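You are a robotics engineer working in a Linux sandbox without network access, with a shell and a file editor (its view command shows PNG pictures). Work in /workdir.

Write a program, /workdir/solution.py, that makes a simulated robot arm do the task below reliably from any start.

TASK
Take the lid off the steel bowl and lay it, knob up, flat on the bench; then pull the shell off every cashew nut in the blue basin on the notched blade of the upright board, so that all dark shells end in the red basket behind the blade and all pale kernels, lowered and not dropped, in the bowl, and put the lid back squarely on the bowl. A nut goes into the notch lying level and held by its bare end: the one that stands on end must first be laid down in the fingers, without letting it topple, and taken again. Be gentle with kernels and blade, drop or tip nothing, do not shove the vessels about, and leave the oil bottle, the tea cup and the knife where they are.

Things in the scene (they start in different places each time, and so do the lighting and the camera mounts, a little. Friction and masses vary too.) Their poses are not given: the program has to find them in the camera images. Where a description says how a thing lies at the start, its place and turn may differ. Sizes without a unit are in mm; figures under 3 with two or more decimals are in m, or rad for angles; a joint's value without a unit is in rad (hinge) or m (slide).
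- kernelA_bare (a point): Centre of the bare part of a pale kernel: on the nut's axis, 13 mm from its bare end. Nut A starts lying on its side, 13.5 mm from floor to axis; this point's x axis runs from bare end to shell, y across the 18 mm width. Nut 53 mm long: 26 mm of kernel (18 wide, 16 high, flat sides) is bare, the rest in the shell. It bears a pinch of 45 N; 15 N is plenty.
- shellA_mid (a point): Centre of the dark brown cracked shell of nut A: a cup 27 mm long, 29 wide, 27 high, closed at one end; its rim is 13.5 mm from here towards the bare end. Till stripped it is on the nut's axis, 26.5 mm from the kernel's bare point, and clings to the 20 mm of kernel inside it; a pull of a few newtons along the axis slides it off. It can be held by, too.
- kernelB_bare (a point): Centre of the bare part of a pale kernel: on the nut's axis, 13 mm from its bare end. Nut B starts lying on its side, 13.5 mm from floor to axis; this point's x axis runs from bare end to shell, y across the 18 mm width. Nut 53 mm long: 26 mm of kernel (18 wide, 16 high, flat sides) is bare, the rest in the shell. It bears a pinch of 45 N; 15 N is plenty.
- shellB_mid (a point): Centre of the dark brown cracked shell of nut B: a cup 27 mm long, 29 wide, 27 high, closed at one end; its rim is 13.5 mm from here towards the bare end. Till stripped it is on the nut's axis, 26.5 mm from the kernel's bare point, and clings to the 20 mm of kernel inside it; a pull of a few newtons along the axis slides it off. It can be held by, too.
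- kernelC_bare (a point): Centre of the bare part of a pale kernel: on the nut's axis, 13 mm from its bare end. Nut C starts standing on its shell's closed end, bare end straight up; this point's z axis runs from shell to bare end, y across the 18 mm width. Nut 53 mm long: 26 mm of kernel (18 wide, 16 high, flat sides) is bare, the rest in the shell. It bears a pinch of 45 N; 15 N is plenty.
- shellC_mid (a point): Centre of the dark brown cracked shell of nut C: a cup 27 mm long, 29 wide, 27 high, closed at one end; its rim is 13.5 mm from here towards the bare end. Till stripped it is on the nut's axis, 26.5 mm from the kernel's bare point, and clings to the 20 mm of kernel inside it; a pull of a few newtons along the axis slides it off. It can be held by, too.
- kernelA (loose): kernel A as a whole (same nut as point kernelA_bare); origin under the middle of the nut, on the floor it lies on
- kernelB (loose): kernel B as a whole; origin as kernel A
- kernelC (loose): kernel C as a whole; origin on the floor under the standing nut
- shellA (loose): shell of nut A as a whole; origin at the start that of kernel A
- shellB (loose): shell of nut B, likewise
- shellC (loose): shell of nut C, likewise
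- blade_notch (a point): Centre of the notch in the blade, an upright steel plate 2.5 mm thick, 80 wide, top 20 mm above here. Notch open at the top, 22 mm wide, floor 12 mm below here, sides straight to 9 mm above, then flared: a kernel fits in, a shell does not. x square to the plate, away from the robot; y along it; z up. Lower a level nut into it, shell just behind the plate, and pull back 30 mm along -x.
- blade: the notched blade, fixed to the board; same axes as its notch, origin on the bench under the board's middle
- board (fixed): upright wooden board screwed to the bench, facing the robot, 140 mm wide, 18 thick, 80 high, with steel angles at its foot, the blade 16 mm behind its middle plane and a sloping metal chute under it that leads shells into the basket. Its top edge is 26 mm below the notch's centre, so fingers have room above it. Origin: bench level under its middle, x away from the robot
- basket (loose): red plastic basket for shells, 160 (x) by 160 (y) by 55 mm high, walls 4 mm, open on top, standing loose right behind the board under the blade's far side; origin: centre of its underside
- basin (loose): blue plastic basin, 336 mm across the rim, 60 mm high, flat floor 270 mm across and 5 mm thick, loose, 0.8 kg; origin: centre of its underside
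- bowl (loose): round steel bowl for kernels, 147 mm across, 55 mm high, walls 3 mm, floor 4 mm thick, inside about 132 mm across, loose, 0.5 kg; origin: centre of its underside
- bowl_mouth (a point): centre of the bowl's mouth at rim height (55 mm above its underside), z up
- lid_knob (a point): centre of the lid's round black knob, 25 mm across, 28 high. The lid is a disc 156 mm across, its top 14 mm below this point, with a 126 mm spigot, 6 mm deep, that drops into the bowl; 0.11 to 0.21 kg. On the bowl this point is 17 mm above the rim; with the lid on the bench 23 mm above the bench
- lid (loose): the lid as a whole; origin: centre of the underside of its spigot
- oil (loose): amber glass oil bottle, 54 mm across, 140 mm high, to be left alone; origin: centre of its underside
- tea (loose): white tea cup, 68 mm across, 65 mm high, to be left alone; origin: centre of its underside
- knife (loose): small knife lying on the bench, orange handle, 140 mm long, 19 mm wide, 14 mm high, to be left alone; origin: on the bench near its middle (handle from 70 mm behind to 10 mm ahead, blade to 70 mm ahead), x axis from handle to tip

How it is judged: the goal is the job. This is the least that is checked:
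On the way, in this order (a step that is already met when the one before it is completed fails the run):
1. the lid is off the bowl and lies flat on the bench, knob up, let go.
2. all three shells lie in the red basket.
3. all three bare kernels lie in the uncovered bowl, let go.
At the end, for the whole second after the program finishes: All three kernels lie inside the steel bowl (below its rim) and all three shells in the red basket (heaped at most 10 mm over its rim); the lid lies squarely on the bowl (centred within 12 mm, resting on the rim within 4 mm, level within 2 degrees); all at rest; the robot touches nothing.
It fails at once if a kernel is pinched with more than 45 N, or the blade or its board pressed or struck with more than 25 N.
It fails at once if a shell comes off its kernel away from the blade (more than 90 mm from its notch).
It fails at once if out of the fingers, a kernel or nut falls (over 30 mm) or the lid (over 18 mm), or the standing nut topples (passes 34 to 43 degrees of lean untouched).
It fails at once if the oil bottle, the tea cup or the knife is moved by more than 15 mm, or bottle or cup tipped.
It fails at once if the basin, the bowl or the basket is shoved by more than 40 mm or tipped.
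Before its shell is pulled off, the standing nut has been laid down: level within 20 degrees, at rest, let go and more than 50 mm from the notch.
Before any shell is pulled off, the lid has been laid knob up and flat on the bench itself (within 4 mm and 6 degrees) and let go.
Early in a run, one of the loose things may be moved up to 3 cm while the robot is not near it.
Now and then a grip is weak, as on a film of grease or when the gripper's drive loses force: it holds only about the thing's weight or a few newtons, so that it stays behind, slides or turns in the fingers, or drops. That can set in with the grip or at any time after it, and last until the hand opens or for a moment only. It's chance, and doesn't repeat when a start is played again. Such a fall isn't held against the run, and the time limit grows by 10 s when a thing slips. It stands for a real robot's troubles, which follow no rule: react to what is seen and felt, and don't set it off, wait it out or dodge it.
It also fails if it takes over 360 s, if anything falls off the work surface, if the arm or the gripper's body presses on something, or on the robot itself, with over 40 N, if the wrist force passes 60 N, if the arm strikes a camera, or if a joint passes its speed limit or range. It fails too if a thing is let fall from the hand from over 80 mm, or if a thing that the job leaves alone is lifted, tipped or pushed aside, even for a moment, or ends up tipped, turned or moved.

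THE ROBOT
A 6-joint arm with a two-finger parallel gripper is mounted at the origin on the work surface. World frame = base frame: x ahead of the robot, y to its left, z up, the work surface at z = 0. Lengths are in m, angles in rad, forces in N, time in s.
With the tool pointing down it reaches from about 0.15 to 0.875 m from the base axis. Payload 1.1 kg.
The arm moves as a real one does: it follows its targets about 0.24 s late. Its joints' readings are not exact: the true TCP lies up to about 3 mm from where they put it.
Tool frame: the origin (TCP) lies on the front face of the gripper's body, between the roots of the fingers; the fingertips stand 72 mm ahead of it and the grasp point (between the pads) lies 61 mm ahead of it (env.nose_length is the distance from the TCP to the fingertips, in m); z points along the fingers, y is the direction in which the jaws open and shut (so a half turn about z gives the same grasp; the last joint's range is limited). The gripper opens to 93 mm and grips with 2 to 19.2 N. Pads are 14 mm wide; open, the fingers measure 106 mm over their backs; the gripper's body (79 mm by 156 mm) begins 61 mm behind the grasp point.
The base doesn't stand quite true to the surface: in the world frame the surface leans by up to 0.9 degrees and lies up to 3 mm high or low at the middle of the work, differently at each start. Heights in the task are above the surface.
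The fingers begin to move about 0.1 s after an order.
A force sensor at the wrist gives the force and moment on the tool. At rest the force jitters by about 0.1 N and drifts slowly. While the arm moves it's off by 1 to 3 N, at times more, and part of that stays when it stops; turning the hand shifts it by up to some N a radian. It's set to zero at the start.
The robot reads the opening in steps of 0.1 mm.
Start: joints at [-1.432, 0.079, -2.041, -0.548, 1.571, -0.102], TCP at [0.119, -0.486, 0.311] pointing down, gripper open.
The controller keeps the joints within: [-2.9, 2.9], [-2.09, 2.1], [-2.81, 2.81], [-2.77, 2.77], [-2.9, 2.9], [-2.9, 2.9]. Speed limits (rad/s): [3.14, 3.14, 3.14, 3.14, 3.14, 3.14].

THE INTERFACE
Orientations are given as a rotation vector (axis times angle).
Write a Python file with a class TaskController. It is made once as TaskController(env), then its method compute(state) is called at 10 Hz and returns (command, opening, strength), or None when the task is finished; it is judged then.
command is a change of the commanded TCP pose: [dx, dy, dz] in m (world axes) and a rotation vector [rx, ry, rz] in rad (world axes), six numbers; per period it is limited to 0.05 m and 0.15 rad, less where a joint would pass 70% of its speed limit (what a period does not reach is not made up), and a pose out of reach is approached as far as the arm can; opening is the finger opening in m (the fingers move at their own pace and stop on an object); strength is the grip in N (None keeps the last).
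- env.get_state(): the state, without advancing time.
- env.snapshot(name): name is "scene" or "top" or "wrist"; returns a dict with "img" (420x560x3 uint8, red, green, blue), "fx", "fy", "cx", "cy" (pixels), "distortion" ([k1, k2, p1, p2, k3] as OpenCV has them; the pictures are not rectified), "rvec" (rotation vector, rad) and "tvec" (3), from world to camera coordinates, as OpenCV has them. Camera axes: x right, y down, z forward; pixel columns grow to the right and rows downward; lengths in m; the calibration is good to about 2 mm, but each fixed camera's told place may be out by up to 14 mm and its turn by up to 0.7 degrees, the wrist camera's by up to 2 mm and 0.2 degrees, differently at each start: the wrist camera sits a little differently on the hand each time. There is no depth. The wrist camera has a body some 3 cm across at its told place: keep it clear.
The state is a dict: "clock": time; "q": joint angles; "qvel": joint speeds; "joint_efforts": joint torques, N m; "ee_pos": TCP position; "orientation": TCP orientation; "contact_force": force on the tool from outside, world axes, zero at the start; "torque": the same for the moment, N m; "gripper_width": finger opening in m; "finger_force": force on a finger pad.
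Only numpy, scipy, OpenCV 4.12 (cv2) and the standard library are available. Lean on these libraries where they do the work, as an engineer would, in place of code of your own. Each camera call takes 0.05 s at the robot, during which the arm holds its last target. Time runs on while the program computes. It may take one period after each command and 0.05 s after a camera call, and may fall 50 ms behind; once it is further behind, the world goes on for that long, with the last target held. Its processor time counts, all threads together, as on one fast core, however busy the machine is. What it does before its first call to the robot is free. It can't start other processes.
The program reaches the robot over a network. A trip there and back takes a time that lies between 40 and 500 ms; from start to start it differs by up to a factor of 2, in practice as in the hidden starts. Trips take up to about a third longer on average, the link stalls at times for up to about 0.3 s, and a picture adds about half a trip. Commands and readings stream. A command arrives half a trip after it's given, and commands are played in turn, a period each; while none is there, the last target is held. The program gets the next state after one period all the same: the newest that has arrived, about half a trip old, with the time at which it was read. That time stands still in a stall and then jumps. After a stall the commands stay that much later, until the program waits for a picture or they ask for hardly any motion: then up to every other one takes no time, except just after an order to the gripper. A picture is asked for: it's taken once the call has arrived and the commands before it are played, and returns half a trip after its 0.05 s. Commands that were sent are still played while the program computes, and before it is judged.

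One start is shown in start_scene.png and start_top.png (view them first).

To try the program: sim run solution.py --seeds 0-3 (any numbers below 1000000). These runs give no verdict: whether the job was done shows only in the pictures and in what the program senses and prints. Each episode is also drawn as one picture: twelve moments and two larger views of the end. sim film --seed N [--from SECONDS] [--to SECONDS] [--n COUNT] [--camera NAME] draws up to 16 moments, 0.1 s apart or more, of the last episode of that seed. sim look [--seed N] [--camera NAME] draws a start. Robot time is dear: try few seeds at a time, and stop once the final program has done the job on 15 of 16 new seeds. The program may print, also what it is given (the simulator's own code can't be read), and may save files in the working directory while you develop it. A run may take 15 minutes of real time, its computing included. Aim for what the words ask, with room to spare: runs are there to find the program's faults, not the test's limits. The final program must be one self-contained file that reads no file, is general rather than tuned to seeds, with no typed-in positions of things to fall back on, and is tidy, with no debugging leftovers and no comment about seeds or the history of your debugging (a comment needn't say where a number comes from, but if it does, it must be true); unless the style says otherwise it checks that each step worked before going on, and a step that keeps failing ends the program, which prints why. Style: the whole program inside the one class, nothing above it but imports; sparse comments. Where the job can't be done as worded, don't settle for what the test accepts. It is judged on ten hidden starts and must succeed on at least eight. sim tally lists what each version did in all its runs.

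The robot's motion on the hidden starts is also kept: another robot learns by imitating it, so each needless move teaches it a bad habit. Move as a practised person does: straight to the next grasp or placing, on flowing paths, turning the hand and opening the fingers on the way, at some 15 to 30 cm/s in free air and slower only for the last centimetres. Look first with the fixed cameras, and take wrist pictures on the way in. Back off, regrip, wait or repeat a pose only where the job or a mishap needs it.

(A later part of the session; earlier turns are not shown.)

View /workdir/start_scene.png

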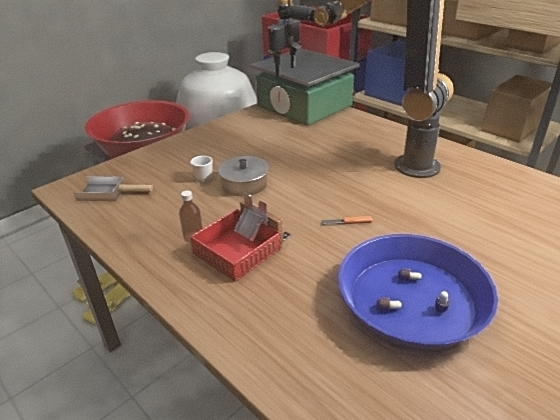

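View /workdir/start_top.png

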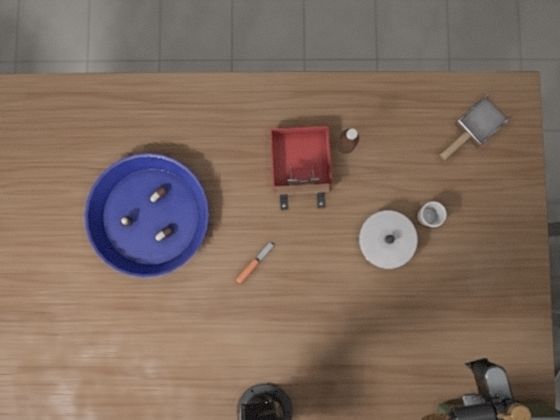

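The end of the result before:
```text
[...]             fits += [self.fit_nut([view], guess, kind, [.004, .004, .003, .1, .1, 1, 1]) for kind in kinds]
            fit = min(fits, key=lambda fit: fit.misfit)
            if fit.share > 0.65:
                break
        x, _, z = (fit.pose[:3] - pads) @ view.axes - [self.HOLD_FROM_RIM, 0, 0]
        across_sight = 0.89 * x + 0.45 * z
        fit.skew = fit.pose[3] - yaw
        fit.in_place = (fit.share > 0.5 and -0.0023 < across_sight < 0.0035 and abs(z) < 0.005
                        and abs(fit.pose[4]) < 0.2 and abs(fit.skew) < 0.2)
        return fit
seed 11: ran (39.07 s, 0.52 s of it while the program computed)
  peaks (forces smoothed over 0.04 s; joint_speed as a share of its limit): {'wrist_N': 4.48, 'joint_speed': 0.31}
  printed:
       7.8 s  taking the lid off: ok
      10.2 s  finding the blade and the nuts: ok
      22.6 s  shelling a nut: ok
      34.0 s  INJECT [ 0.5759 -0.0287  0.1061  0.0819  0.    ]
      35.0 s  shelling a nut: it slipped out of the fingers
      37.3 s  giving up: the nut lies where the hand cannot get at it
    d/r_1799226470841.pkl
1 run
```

```bash
cd /workdir && cat -n solution.py | sed -n 1,520p
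```

```bash
cd /workdir && cat -n solution.py | sed -n 521,1100p
```

```text
     1	from itertools import product
     2	from types import SimpleNamespace
     3	
     4	import cv2
     5	import numpy as np
     6	from scipy.optimize import least_squares
     7	from scipy.spatial.transform import Rotation
     8	
     9	
    10	class TaskController:
    11	    """Shells the cashew nuts. The job is a generator that yields one arm command per period.
    12	
    13	    Hand pose: x, y, z of a point between the pads 7 mm behind the fingertips, yaw, tilt about the jaw axis.
    14	    Nut pose: x, y, z of the centre of the shell's rim, yaw, pitch, and the direction (y, z) the kernel curves in.
    15	    Lid pose: x, y, z of the centre of its top, and its lean towards x and y.
    16	    """
    17	
    18	    PERIOD = 0.1
    19	    FAST, SLOW, ACCELERATION = 0.28, 0.06, 0.9
    20	    METRES_PER_RADIAN = 0.22
    21	    ATTEMPTS = 8
    22	    GRIP_FORCE, WEAK_GRIP = 15.0, 9.0
    23	    PAD_DEPTH = 0.0654
    24	    NUT_OPENING, KNOB_OPENING, BOWL_OPENING = 0.042, 0.052, 0.03
    25	    UP = np.array([0.0, 0.0, 1.0])
    26	
    27	    LID_RADIUS, LID_ON_BENCH, LID_ON_BOWL, KNOB_HOLD = 0.0776, 0.009, 0.058, 0.012
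    28	    BOWL_RADIUS, BOWL_HEIGHT = 0.0732, 0.055
    29	    NOTCH_HEIGHT = 0.106
    30	    # Height of a nut pose above what the nut rests on.
    31	    HEIGHT = {"lying": 0.0135, "standing": 0.027, "bare": 0.008}
    32	    HOLD_FROM_RIM, STANDING_HOLD_FROM_RIM, BLADE_FROM_RIM = 0.017, 0.015, 0.0045
    33	    PICK_TILT = np.radians(40)
    34	    BOWL_SLOTS = [(0, 0.025), (0, -0.025), (-0.03, 0)]
    35	    # Board, blade and chute as boxes in the notch's axes: centre x, centre y, half length, half width, height.
    36	    BOARD_BOXES = [(-.016, 0, .009, .07, .08), (0, 0, .002, .04, .126),
    37	                   (.015, 0, .015, .03, .095), (.04, 0, .01, .03, .07)]
    38	
    39	    # Round sections in mm: distance from the shell's rim, radius, sideways offset of the centre.
    40	    KERNEL = [(-26, 1.5, 1), (-25, 4, 1), (-23, 6.5, 1), (-20, 7.9, 1), (-16, 8.4, .5), (-8, 8.4, -.7), (0, 8, -1.4)]
    41	    KERNEL_INSIDE = [(0, 8, -1.4), (9, 8, -.3), (14, 7.5, .8), (17, 6.2, 1), (19, 4, 1), (20, 1.5, 1)]
    42	    SHELL = [(0.2, 13.7, 0), (7, 13.9, 0), (16, 13, 0), (22, 11.1, 0), (25.4, 7.2, 0), (26.6, 3.5, 0)]
    43	    # Edges of the +y finger in mm: tool x, distance from the pad's face, tool z.
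    44	    FINGER_EDGES = np.array([[[-7, 0, 68], [-7, 0, 35]], [[5, 0, 71], [-6, 0, 71]], [[7, 9.5, 38], [6, 5.5, 70]],
    45	                             [[6, 5, 72.4], [6, 3, 72.4]], [[6, 2, 71], [6, .5, 71]]])
    46	    # What counts as an edge: any change of colour, or a signed change going outwards.
    47	    COLOUR = np.array([[.15, .7, -.5], [.15, -.7, -.2], [.15, 0, .7]])
    48	    BRIGHTER = np.full((3, 1), 1 / 3)
    49	    LESS_BLUE = np.array([[0.], [0.], [-1.]])
    50	    WARMER = np.array([[1.], [0.], [-1.]])
    51	
    52	    class Mishap(Exception):
    53	        """A step went wrong and may be tried again."""
    54	
    55	    class GiveUp(Exception):
    56	        """The job cannot go on."""
    57	
    58	    def __init__(self, env):
    59	        self.env = env
    60	        self.kernel_points, self.shell_points = self.ring_points(self.KERNEL), self.ring_points(self.SHELL)
    61	        self.inside_points = self.ring_points(self.KERNEL_INSIDE)
    62	        self.camera_shift = None
    63	        self.opening = self.KNOB_OPENING
    64	        self.bowl = self.held = self.lost_at = None
    65	        self.nuts = []
    66	        self.forces, self.forces_clock = [0.0], 0.0
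    67	        self.steps = self.job()
    68	
    69	    def compute(self, state):
    70	        self.state = state
    71	        try:
    72	            return next(self.steps), self.opening, self.GRIP_FORCE
    73	        except StopIteration:
    74	            self.say("done")
    75	        except (self.GiveUp, self.Mishap) as reason:
    76	            self.say(f"giving up: {reason}")
    77	        return None
    78	
    79	    def say(self, text):
    80	        print(f"{self.state['clock']:6.1f} s  {text}")
    81	
    82	    # ---- the job
    83	
    84	    def job(self):
    85	        self.survey()
    86	        yield from self.persist("taking the lid off", self.uncover)
    87	        yield from self.persist("finding the blade and the nuts", self.find_work)
    88	        while self.nuts:
    89	            yield from self.persist("shelling a nut", self.shell_nut)
    90	            self.nuts.pop(0)
    91	        yield from self.persist("putting the lid on", self.cover)
    92	        if self.count_shells(self.look("top")) < 3:
    93	            raise self.GiveUp("fewer than three shells are to be seen in the basket")
    94	
    95	    def persist(self, name, step):
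    96	        for attempt in range(self.ATTEMPTS):
    97	            try:
    98	                if attempt:
    99	                    yield from self.wait_until_still()
   100	                yield from step(again=attempt > 0)
   101	                self.say(f"{name}: ok")
   102	                return
   103	            except self.Mishap as mishap:
   104	                self.say(f"{name}: {mishap}")
   105	        raise self.GiveUp(f"{name} failed {self.ATTEMPTS} times")
   106	
   107	    def survey(self):
   108	        top, wrist = self.look("top"), self.make_view(self.env.snapshot("wrist"))
   109	        self.state = self.env.get_state()
   110	        axes = Rotation.from_rotvec(self.state["orientation"]).as_matrix()
   111	        self.camera_place, self.camera_axes = (wrist.eye - self.state["ee_pos"]) @ axes, (wrist.rot @ axes).T
   112	        self.pose = np.r_[self.measured_point(), np.arctan2(axes[1, 0], axes[0, 0]), 0]
   113	        self.lid = self.spot_lid(top, np.array([0.5, 0, self.LID_ON_BOWL]), 0.48)
   114	        self.lid_way = self.free_spot(top, self.lid) - self.lid * [1, 1, 0]
   115	        basket, yaw = self.spot_basket(top)
   116	        self.notch = np.r_[basket - 0.078 * self.heading(yaw) + self.NOTCH_HEIGHT * self.UP, yaw]
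   117	
   118	    # ---- the lid
   119	
   120	    def uncover(self, again):
   121	        lid = yield from self.approach_lid(again)
   122	        if self.bowl is None:
   123	            self.bowl = lid[:3] - self.LID_ON_BOWL * self.UP
   124	        clear_of_bowl = np.linalg.norm(lid[:2] - self.bowl[:2]) > 0.16
   125	        if clear_of_bowl and lid[2] < self.bowl[2] + self.LID_ON_BENCH + 0.004 and np.hypot(*lid[3:]) < 0.05:
   126	            return
   127	        yield from self.carry_lid(lid, self.bowl + self.lid_way + (self.LID_ON_BENCH + 0.002) * self.UP, 0.003)
   128	
   129	    def cover(self, again):
   130	        seat = self.bowl + self.LID_ON_BOWL * self.UP
   131	        lid = yield from self.approach_lid(again)
   132	        if not self.is_seated(lid, seat):
   133	            yield from self.carry_lid(lid, seat, 0.0)
   134	            yield from self.move(self.way(self.above(self.pose, 0.075)))
   135	            if not self.is_seated(self.locate_lid(self.look("wrist"), 0.03, anywhere=False), seat):
   136	                raise self.Mishap("the lid does not sit squarely")
   137	
   138	    @staticmethod
   139	    def is_seated(lid, seat):
   140	        return np.linalg.norm(lid[:2] - seat[:2]) < 0.006 and abs(lid[2] - seat[2]) < 0.002
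   141	
   142	    def approach_lid(self, again):
   143	        if self.lost_at is not None:
   144	            around = np.r_[self.lost_at[:2], self.LID_ON_BOWL]
   145	            yield from self.travel(self.radial(around + 0.18 * self.UP), self.KNOB_OPENING)
   146	            yield from self.wait_until_still()
   147	            self.lid = self.spot_lid(self.look("wrist"), around, 0.18)
   148	        yield from self.travel(self.radial(self.lid + (0.1 if again else 0.08) * self.UP), self.KNOB_OPENING)
   149	        self.lost_at = self.lid
   150	        lid = self.locate_lid(self.look("wrist"), 0.06, anywhere=again and self.bowl is not None)
   151	        self.lost_at = None
   152	        return lid
   153	
   154	    def carry_lid(self, lid, goal, doubt):
   155	        lean = np.hypot(*lid[3:])
   156	        knob = np.r_[lid[:3] + self.KNOB_HOLD * np.r_[lid[3:], 1], self.pose[3], 0]
   157	        if lean > 0.08:
   158	            knob[3] += self.wrap(2 * (np.arctan2(lid[4], lid[3]) - knob[3])) / 2
   159	            knob[4] = np.arctan(lid[3:] @ self.heading(knob[3])[:2])
   160	        yield from self.move(self.way(self.back_off(knob, 0.035), blend=0.02), self.way(knob, 0.1))
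   161	        yield from self.grip(0.022, 0.03)
   162	        down = self.radial(goal + self.KNOB_HOLD * self.UP)
   163	        height = self.bowl[2] + self.LID_ON_BOWL + self.KNOB_HOLD + 0.03
   164	        lifted = np.r_[knob[:2] + 0.02 * lid[3:], height, knob[3], 0]
   165	        yield from self.land(down, doubt, self.way(lifted, 0.15, 0.015),
   166	                             self.way(self.at_z(down, height), blend=0.02 if goal[2] < lid[2] - 0.02 else 0.012))
   167	        self.lid = np.r_[goal[:2], self.pose[2] - self.KNOB_HOLD]
   168	        yield from self.release(self.KNOB_OPENING)
   169	
   170	    # ---- the nuts
   171	
   172	    def find_work(self, again):
   173	        yield from self.travel(self.at_notch(-0.02, 0, 0.1) if again else self.at_notch(-0.035, 0, 0.065))
   174	        view, top = self.look("wrist"), self.look("top")
   175	        blade = self.locate_blade(view, self.notch)
   176	        if blade.share < 0.7:
   177	            raise self.Mishap("the blade is not to be seen")
   178	        self.notch, self.blade_views = blade.pose, [view]
   179	        self.bench = self.notch[2] - self.NOTCH_HEIGHT
   180	        top.eye = top.eye + self.lid - self.spot_lid(top, self.lid, 0.05)
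   181	        self.basin, self.floor = self.spot_basin(top), self.bench + 0.005
   182	        x, y, _ = (self.spot_basket(top)[0] - self.notch[:3]) @ self.turn(self.notch[3])
   183	        self.obstacles = [*self.BOARD_BOXES, (*self.spot_bottle(top), 0.03, 0.03, 0.142),
   184	                          *[(x + side, y, 0.002, 0.08, 0.055) for side in (-0.078, 0.078)],
   185	                          *[(x, y + side, 0.08, 0.002, 0.055) for side in (-0.078, 0.078)]]
   186	        ends = sorted(self.spot_ends(top, self.basin + self.floor * self.UP, 0.13)[:3], key=lambda end: -end.shell)
   187	        if len(ends) < 3:
   188	            raise self.Mishap("fewer than three nuts are to be seen")
   189	        lying = sorted((end.lying for end in ends[:2]), key=lambda pose: abs(self.wrap(pose[3] - self.pose[3])))
   190	        self.nuts = [SimpleNamespace(pose=pose, kind=kind, views=[], home=pose[:2])
   191	                     for pose, kind in zip([*lying, ends[2].standing], ["lying", "lying", "standing"])]
   192	
   193	    def shell_nut(self, again):
   194	        nut = self.nuts[0]
   195	        if self.held:
   196	            for_bowl = self.held.plain and nut.kind != "lying"
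   197	            yield from self.put_in_bowl(nut) if for_bowl else self.set_down(nut)
   198	        if self.lost_at is not None:
   199	            yield from self.search(nut)
   200	        if nut.kind == "in bowl":
   201	            return
   202	        if not (nut.kind == "standing" and nut.views and self.in_basin(nut.pose)):
   203	            yield from self.approach(nut, 0.07)
   204	        for _ in range(3):
   205	            if nut.kind == "standing" and self.in_basin(nut.pose):
   206	                yield from self.lay_down(nut)
   207	                continue
   208	            yield from self.pick(nut)
   209	            if self.held.plain:
   210	                break
   211	            yield from self.set_down(nut)
   212	            yield from self.approach(nut, 0.04)
   213	        else:
   214	            raise self.Mishap("the nut will not lie so that it can be taken by its bare end")
   215	        if nut.kind == "lying":
   216	            yield from self.strip(nut)
   217	        yield from self.put_in_bowl(nut)
   218	
   219	    def approach(self, nut, height):
   220	        """Look at the nut from just above where it will be taken."""
   221	        if nut.kind == "standing" and self.in_basin(nut.pose):
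   222	            over, opening = np.r_[nut.pose[:3], self.pose[3], 0], self.NUT_OPENING
   223	        else:
   224	            over, opening, _ = self.choose_hold(nut)
   225	        post = self.above(over, height if self.in_basin(over) else 0.09)
   226	        yield from self.travel(post, max(opening, self.NUT_OPENING))
   227	        view = self.look("wrist")
   228	        for other in self.nuts[1:]:
   229	            self.track(other, view, least_share=0.8)
   230	        if not self.track(nut, view):
   231	            self.lost_at = nut.pose[:3]
   232	            raise self.Mishap("the nut is not where it was")
   233	        if self.in_basin(nut.pose) and nut.kind == "lying":
   234	            self.floor = nut.pose[2] - self.HEIGHT["lying"]
   235	
   236	    def in_basin(self, pose):
   237	        return np.linalg.norm(pose[:2] - self.basin[:2]) < 0.14
   238	
   239	    def choose_hold(self, nut):
   240	        """Hand pose, opening, and whether it is the plain hold by the bare end; others serve where room is short."""
   241	        along, yaw = self.heading(nut.pose[3]), nut.pose[3]
   242	        point = nut.pose[:3] + 0.002 * self.UP * (nut.kind == "bare")
   243	        snug = 0.032
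   244	        if nut.kind == "standing":
   245	            holds = [(point + self.STANDING_HOLD_FROM_RIM * self.UP, self.spin_of(nut.pose) + k * np.pi / 2, snug)
   246	                     for k in range(4)]
   247	        else:
   248	            end, middle = point - self.HOLD_FROM_RIM * along, point - 0.003 * along * (nut.kind == "bare")
   249	            holds = [(end, yaw, self.NUT_OPENING), (end, yaw, snug), (end, yaw + np.pi, snug),
   250	                     (middle, yaw + np.pi / 2, 0.066), (middle, yaw - np.pi / 2, 0.066)]
   251	        base = self.joints(np.r_[point, 0, 0])[0]
   252	        for room, tilt, k in product((0.003, 0), (0, -0.35, 0.35, -0.65, 0.65), range(len(holds))):
   253	            point, yaw, opening = holds[k]
   254	            hold = np.r_[point, base + np.clip(self.wrap(yaw - base), -2.87, 2.87), tilt]
   255	            if self.is_clear(hold) and self.is_clear(self.above(hold, 0.04)) and self.finger_room(hold, opening) > room:
   256	                return hold, opening, nut.kind != "standing" and k < 2 and tilt == 0
   257	        raise self.GiveUp("the nut lies where the hand cannot get at it")
   258	
   259	    def pick(self, nut):
   260	        hold, self.opening, plain = self.choose_hold(nut)
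   261	        nut.views = []
   262	        if self.in_basin(hold):
   263	            yield from self.move(self.way(self.above(hold, 0.025), blend=0.015), self.way(hold, 0.08))
   264	        else:
   265	            yield from self.move(self.way(self.above(hold, 0.075)), self.way(hold, 0.04), limit=6)
< truncated lines 266-293 >
...ing the standing nut and for laying it down, with room all round and least turning."""
   294	        options = []
   295	        radial = np.arctan2(self.basin[1], self.basin[0])
   296	        for quarter in range(4):
   297	            yaw = radial + self.wrap(self.spin_of(standing) + quarter * np.pi / 2 - radial)
   298	            take = np.r_[standing[:3] + self.STANDING_HOLD_FROM_RIM * self.UP, yaw, self.PICK_TILT]
   299	            if not all(self.is_clear(self.back_off(take, gap), 0.35) for gap in (0, 0.04)):
   300	                continue
   301	            for lay_yaw, ahead, aside in product(radial + np.arange(-2, 2.1, 0.25), (0.025, 0.06), (0, -0.045, 0.045)):
   302	                point = self.basin + self.turn(lay_yaw) @ [ahead, aside, self.floor + self.HEIGHT["lying"]]
   303	                turning = 0.5 * abs(yaw - self.pose[3]) + abs(lay_yaw - yaw) + abs(lay_yaw - self.notch[3])
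   304	                cost = turning + 6 * (quarter % 2) + 20 * (ahead + abs(aside))
   305	                options.append((cost, take, np.r_[point, lay_yaw, self.PICK_TILT - np.pi / 2]))
   306	        for _, take, lay in sorted(options, key=lambda option: option[0]):
   307	            sweep = [lay, *np.linspace(self.above(take, 0.02), self.above(lay, 0.03), 6)]
   308	            if all(self.is_clear(pose) and self.gaps(self.carried_axis(pose)).min() > 0.016 for pose in sweep):
   309	                return take, lay
   310	        raise self.GiveUp("there is no room to lay the standing nut down")
   311	
   312	    def carried_axis(self, pose):
   313	        """Two points on the axis of the nut that was taken standing."""
   314	        return pose[:3] + np.outer([0, 0.03], self.turn(pose[3], pose[4] + np.pi / 2 - self.PICK_TILT)[:, 0])
   315	
   316	    def at_notch(self, x, y, z, yaw=0.0):
   317	        return np.r_[self.notch[:3] + self.turn(self.notch[3]) @ [x, y, z], self.notch[3] + yaw, 0]
   318	
   319	    def strip(self, nut):
   320	        reach = self.HOLD_FROM_RIM - self.BLADE_FROM_RIM
   321	        side = np.sign((self.pose[:3] - self.notch[:3]) @ self.turn(self.notch[3])[:, 1])
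   322	        post = self.at_notch(-reach, 0.045 * side, 0.048)
   323	        self.held.needs_firm_grip = True
   324	        rise = 0.075 if self.in_basin(self.pose) else post[2] - self.pose[2] + 0.02
   325	        yield from self.move(self.way(self.above(self.pose, rise), 0.22, 0.05),
   326	                             self.way(self.at_z(0.4 * self.pose + 0.6 * post, post[2]), blend=0.06), self.way(post))
   327	        view = self.look("wrist")
   328	        held = self.nut_in_hand(view, ["lying"])
   329	        if not held.in_place:
   330	            raise self.Mishap("the nut lies askew in the fingers")
   331	        self.hide(view, self.place_nut(view, held.pose, 1.15 * np.vstack([self.kernel_points, self.shell_points])))
   332	        blade = self.fit_blade([*self.blade_views, view], self.notch, [.005, .005, .005, .05])
   333	        if blade.share > 0.6:
   334	            self.notch, self.blade_views = blade.pose, [*self.blade_views, view]
   335	        skew = held.skew / 2 if abs(held.skew) > 0.06 else 0.0
   336	        yield from self.move(self.way(self.at_notch(-reach, -reach * skew, 0.044, -skew), 0.15, 0.015),
   337	                             self.way(self.at_notch(-reach, -reach * skew, 0, -skew), self.SLOW), limit=9)
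   338	        yield from self.hold(1)
   339	        self.held.needs_firm_grip = False
   340	        nut.kind = "unsure"
   341	        yield from self.move(self.way(self.at_notch(-reach - 0.034, -reach * skew, 0, -skew), 0.05, 0.005),
   342	                             self.way(self.at_notch(-reach - 0.048, 0, 0.03), blend=0.02), self.way(self.over_bowl()))
   343	
   344	    def over_bowl(self):
   345	        return self.radial(self.bowl + 0.12 * self.UP)
   346	
   347	    def put_in_bowl(self, nut):
   348	        if np.linalg.norm(self.pose - self.over_bowl()) > 0.001:
   349	            yield from self.travel(self.over_bowl())
   350	        view = self.look("wrist")
   351	        held = self.nut_in_hand(view, ["bare", "lying"] if nut.kind == "unsure" else ["bare"])
   352	        nut.kind = held.kind if held.share > 0.5 else "bare"
   353	        if nut.kind == "lying":
   354	            raise self.Mishap("the shell is still on")
   355	        self.held.doubtful |= not held.in_place
   356	        self.locate_bowl(view)
   357	        x, y = self.BOWL_SLOTS[-len(self.nuts)]
   358	        down = np.r_[self.bowl + self.turn(self.pose[3]) @ [x, y, 0.0045 + self.HEIGHT["bare"]], self.pose[3], 0]
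   359	        yield from self.land(down, 0.0, self.way(self.above(down, 0.065), blend=0.03))
   360	        yield from self.release(self.BOWL_OPENING)
   361	        nut.kind = "in bowl"
   362	
   363	    def set_down(self, nut):
   364	        """Put a badly held nut back in its place in the basin, to be taken again."""
   365	        self.held.needs_firm_grip, self.held.doubtful = False, True
   366	        taken = self.held.pose
   367	        radial = np.arctan2(nut.home[1], nut.home[0])
   368	        turn = taken[3] - radial
   369	        yaw = radial + (np.clip(turn, -2, 2) if self.held.plain else np.copysign(np.pi / 2, turn))
   370	        offset = self.turn(yaw - taken[3]) @ (taken[:3] - nut.pose[:3])
   371	        nut.pose = np.r_[nut.home, self.floor + self.HEIGHT[nut.kind], nut.pose[3] + yaw - taken[3], nut.pose[4:]]
   372	        down = np.r_[nut.pose[:3] + offset, yaw, taken[4]]
   373	        hanging = 0.04 if nut.kind == "standing" else 0.015
   374	        yield from self.land(down, 0.0, *self.route(self.above(down, 0.075), hanging))
   375	        yield from self.release(max(self.held.opening, self.NUT_OPENING))
   376	
   377	    def search(self, nut):
   378	        """Look for a dropped nut or kernel: where it was lost, then along the whole of its way."""
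   379	        offset = self.lost_at - self.bowl
   380	        if nut.kind == "bare" and np.hypot(*offset[:2]) < 0.05 and offset[2] < self.BOWL_HEIGHT:
   381	            nut.kind, self.lost_at = "in bowl", None
   382	            return
   383	        basket = self.at_notch(0.1, 0, 0)
   384	        first = basket if np.linalg.norm(self.lost_at - self.notch[:3]) < 0.035 else self.lost_at
   385	        others = [post for post in (basket, self.at_notch(-0.08, 0, 0), self.basin, self.bowl) if post is not first]
   386	        kinds = {"bare": ["bare"], "unsure": ["lying", "standing", "bare"]}.get(nut.kind, ["lying", "standing"])
   387	        for post in [first, *sorted(others, key=lambda post: np.linalg.norm(post[:2] - self.lost_at[:2]))]:
   388	            centre = np.r_[post[:2], self.bench + 0.003]
   389	            yield from self.travel(self.radial(centre + 0.17 * self.UP), 0.09)
   390	            yield from self.wait_until_still()
   391	            view = self.look("wrist")
   392	            found = [self.identify(view, end, kinds) for end in self.spot_ends(view, centre, 0.17, among_steel=True)]
   393	            found = [f for f in found if f.share > 0.55 and f.seen > 0.7
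   394	                     and all(np.linalg.norm(f.pose[:2] - other.pose[:2]) > 0.03 for other in self.nuts[1:])]
   395	            stray = [f for f in found if np.linalg.norm(f.pose[:2] - self.bowl[:2]) > 0.07 or f.kind != "bare"]
   396	            if stray:
   397	                best = min(stray, key=lambda f: f.misfit)
   398	                nut.pose, nut.kind, nut.views, self.lost_at = best.pose, best.kind, [view], None
   399	                return
   400	            if len(found) > 3 - len(self.nuts):
   401	                nut.kind, self.lost_at = "in bowl", None
   402	                return
   403	        raise self.GiveUp("the dropped nut is nowhere to be seen")
   404	
   405	    # ---- poses
   406	
   407	    @staticmethod
   408	    def wrap(angle):
   409	        return (angle + np.pi) % (2 * np.pi) - np.pi
   410	
   411	    @staticmethod
   412	    def heading(yaw):
   413	        return np.array([np.cos(yaw), np.sin(yaw), 0])
   414	
   415	    @staticmethod
   416	    def turn(yaw, pitch=0.0):
   417	        return Rotation.from_euler("ZY", [yaw, pitch]).as_matrix()
   418	
   419	    @staticmethod
   420	    def hand_rotation(pose):
   421	        return Rotation.from_euler("ZYX", [pose[3], pose[4], np.pi])
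   422	
   423	    @staticmethod
   424	    def radial(point):
   425	        return np.r_[point, np.arctan2(point[1], point[0]), 0]
   426	
   427	    @staticmethod
   428	    def above(pose, height):
   429	        return pose + [0, 0, height, 0, 0]
   430	
   431	    @staticmethod
   432	    def at_z(pose, z):
   433	        return np.r_[pose[:2], z, pose[3:]]
   434	
   435	    def back_off(self, pose, distance):
   436	        return np.r_[pose[:3] - self.hand_rotation(pose).apply([0, 0, distance]), pose[3:]]
   437	
   438	    def measured_point(self):
   439	        return self.state["ee_pos"] + Rotation.from_rotvec(self.state["orientation"]).apply([0, 0, self.PAD_DEPTH])
   440	
   441	    def joints(self, pose):
   442	        """The angles of the first and last joint, and the places of the outer and inner wrist joint."""
   443	        outer = self.back_off(pose, self.PAD_DEPTH + 0.129)[:3]
   444	        base = np.arctan2(outer[1], outer[0]) - np.arcsin(0.051 / np.hypot(*outer[:2]))
   445	        upright = Rotation.from_euler("z", -base) * self.hand_rotation(pose) * Rotation.from_euler("x", np.pi)
   446	        pitch, _, spin = upright.as_euler("YXZ")
   447	        return base, -spin, outer, outer - self.turn(base, pitch) @ [0.148, 0, 0]
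   448	
   449	    def is_clear(self, pose, spare_turn=0.0):
   450	        """Whether the arm can take the pose with its wrist, body and camera clear of everything."""
   451	        _, last, outer, inner = self.joints(pose)
   452	        body = list(product(np.linspace(-.04, .04, 5), np.linspace(-.078, .078, 9), (0, -.02, -.04, -.06)))
   453	        parts = self.back_off(pose, self.PAD_DEPTH)[:3] + self.hand_rotation(pose).apply([*body, self.camera_place])
   454	        parts, radii = np.vstack([parts, outer, inner]), np.r_[np.full(len(body), 0.005), 0.03, 0.06, 0.06]
   455	        return (abs(last) < 2.88 - spare_turn and inner[2] > self.bench + 0.135 and np.hypot(*inner[:2]) < 0.74
   456	                and np.all(self.gaps(parts) > radii))
   457	
   458	    def gaps(self, points):
   459	        """Each point's distance from board, basket, bottle, the walls of basin and bowl, and the other nuts."""
   460	        x, y, z = ((points - self.notch[:3] + self.NOTCH_HEIGHT * self.UP) @ self.turn(self.notch[3])).T
   461	        gaps = [np.linalg.norm(np.c_[np.abs(x - at_x) - length, np.abs(y - at_y) - width, z - top].clip(0), axis=1)
   462	                for at_x, at_y, length, width, top in self.obstacles]
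   463	        for centre, base, foot, rim, top in ((self.basin, self.floor, 0.136, 0.166, 0.055),
   464	                                             (self.bowl, self.bowl[2], 0.07, 0.07, self.BOWL_HEIGHT)):
   465	            height = points[:, 2] - base
   466	            beside = np.linalg.norm(points[:, :2] - centre[:2], axis=1) - np.interp(height, [0, top], [foot, rim])
   467	            gaps.append(np.hypot((np.abs(beside) - 0.003).clip(0), (height - top).clip(0)))
   468	        for nut, (along, radius) in product(self.nuts[1:], ((-0.017, 0.013), (0.011, 0.019))):
   469	            centre = nut.pose[:3] + along * self.turn(*nut.pose[3:5])[:, 0]
   470	            gaps.append(np.linalg.norm(points - centre, axis=1) - radius)
   471	        return np.min(gaps, axis=0)
   472	
   473	    def finger_room(self, pose, opening):
   474	        fingers = [(x, side * (opening / 2 + y), z) for side in (1, -1) for x in (-.007, 0, .007)
   475	                   for z, thick in ((.007, .0065), (-.02, .009), (-.045, .015)) for y in np.linspace(0, thick, 4)]
   476	        return self.gaps(pose[:3] + self.hand_rotation(pose).apply(fingers)).min()
   477	
   478	    # ---- arm and gripper
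   479	
   480	    def way(self, pose, speed=FAST, blend=0.01):
   481	        return SimpleNamespace(pose=np.array(pose, float), speed=speed, blend=blend)
   482	
   483	    def route(self, goal, extra=0.0):
   484	        """Waypoints to a pose: up out of any vessel, and in an arch over what stands between."""
   485	        leg = goal - self.pose
   486	        length = np.hypot(*leg[:2]) + 1e-9
   487	        if length < 0.06:
   488	            rise = [self.way(self.above(self.pose, min(0.02, leg[2] / 2)), blend=0.015)] if leg[2] > 0.01 else []
   489	            return rise + [self.way(goal)]
   490	        share = (self.notch[:2] - self.pose[:2]) @ leg[:2] / length ** 2
   491	        passes = np.linalg.norm(self.pose[:2] + np.clip(share, 0, 1) * leg[:2] - self.notch[:2]) < 0.13
   492	        near = np.linalg.norm(self.pose[:2] - self.notch[:2]) < 0.11
   493	        arch = self.notch[2] + 0.06 + extra
   494	        clear = arch if near else 0.1 + extra
   495	        ways = []
   496	        if self.pose[2] < clear - 0.015:
   497	            ways.append(self.way(self.at_z(self.pose, clear), blend=0.02 if near else 0.035))
   498	        for s in (share - 0.09 / length, share + 0.09 / length) if passes else ():
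   499	            if 0.1 < s < 0.9:
   500	                ways.append(self.way(self.at_z(self.pose + s * leg, max(arch, self.pose[2] + s * leg[2])), blend=0.08))
   501	        return ways + [self.way(goal)]
   502	
   503	    def plan_path(self, ways):
   504	        """One pose per period along the waypoints, corners rounded, within speed and acceleration limits."""
   505	        scale = np.array([1, 1, 1, self.METRES_PER_RADIAN, self.METRES_PER_RADIAN])
   506	        corners = [self.pose * scale] + [way.pose * scale for way in ways]
   507	        points, speed = [corners[0]], [0.0]
   508	        for before, corner, after, way, following in zip(corners, corners[1:], corners[2:], ways, ways[1:]):
   509	            back, ahead = (min(0.5, way.blend / (np.linalg.norm(p - corner) + 1e-9)) * (p - corner)
   510	                           for p in (before, after))
   511	            u = np.linspace(0, 1, 16)[1:, None]
   512	            curve = corner + (1 - u) ** 2 * back + u ** 2 * ahead
   513	            points += [*np.linspace(points[-1], corner + back, 30)[1:], *curve]
   514	            speed += [way.speed] * 29 + list(np.linspace(way.speed, following.speed, 15))
   515	        points = np.vstack([points, np.linspace(points[-1], corners[-1], 30)[1:]])
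   516	        speed = np.r_[speed, [ways[-1].speed] * 29]
   517	        distinct = np.r_[True, np.linalg.norm(np.diff(points, axis=0), axis=1) > 1e-7]
   518	        points, speed = points[distinct], speed[distinct]
   519	        if len(points) < 3:
   520	            return [ways[-1].pose]
```

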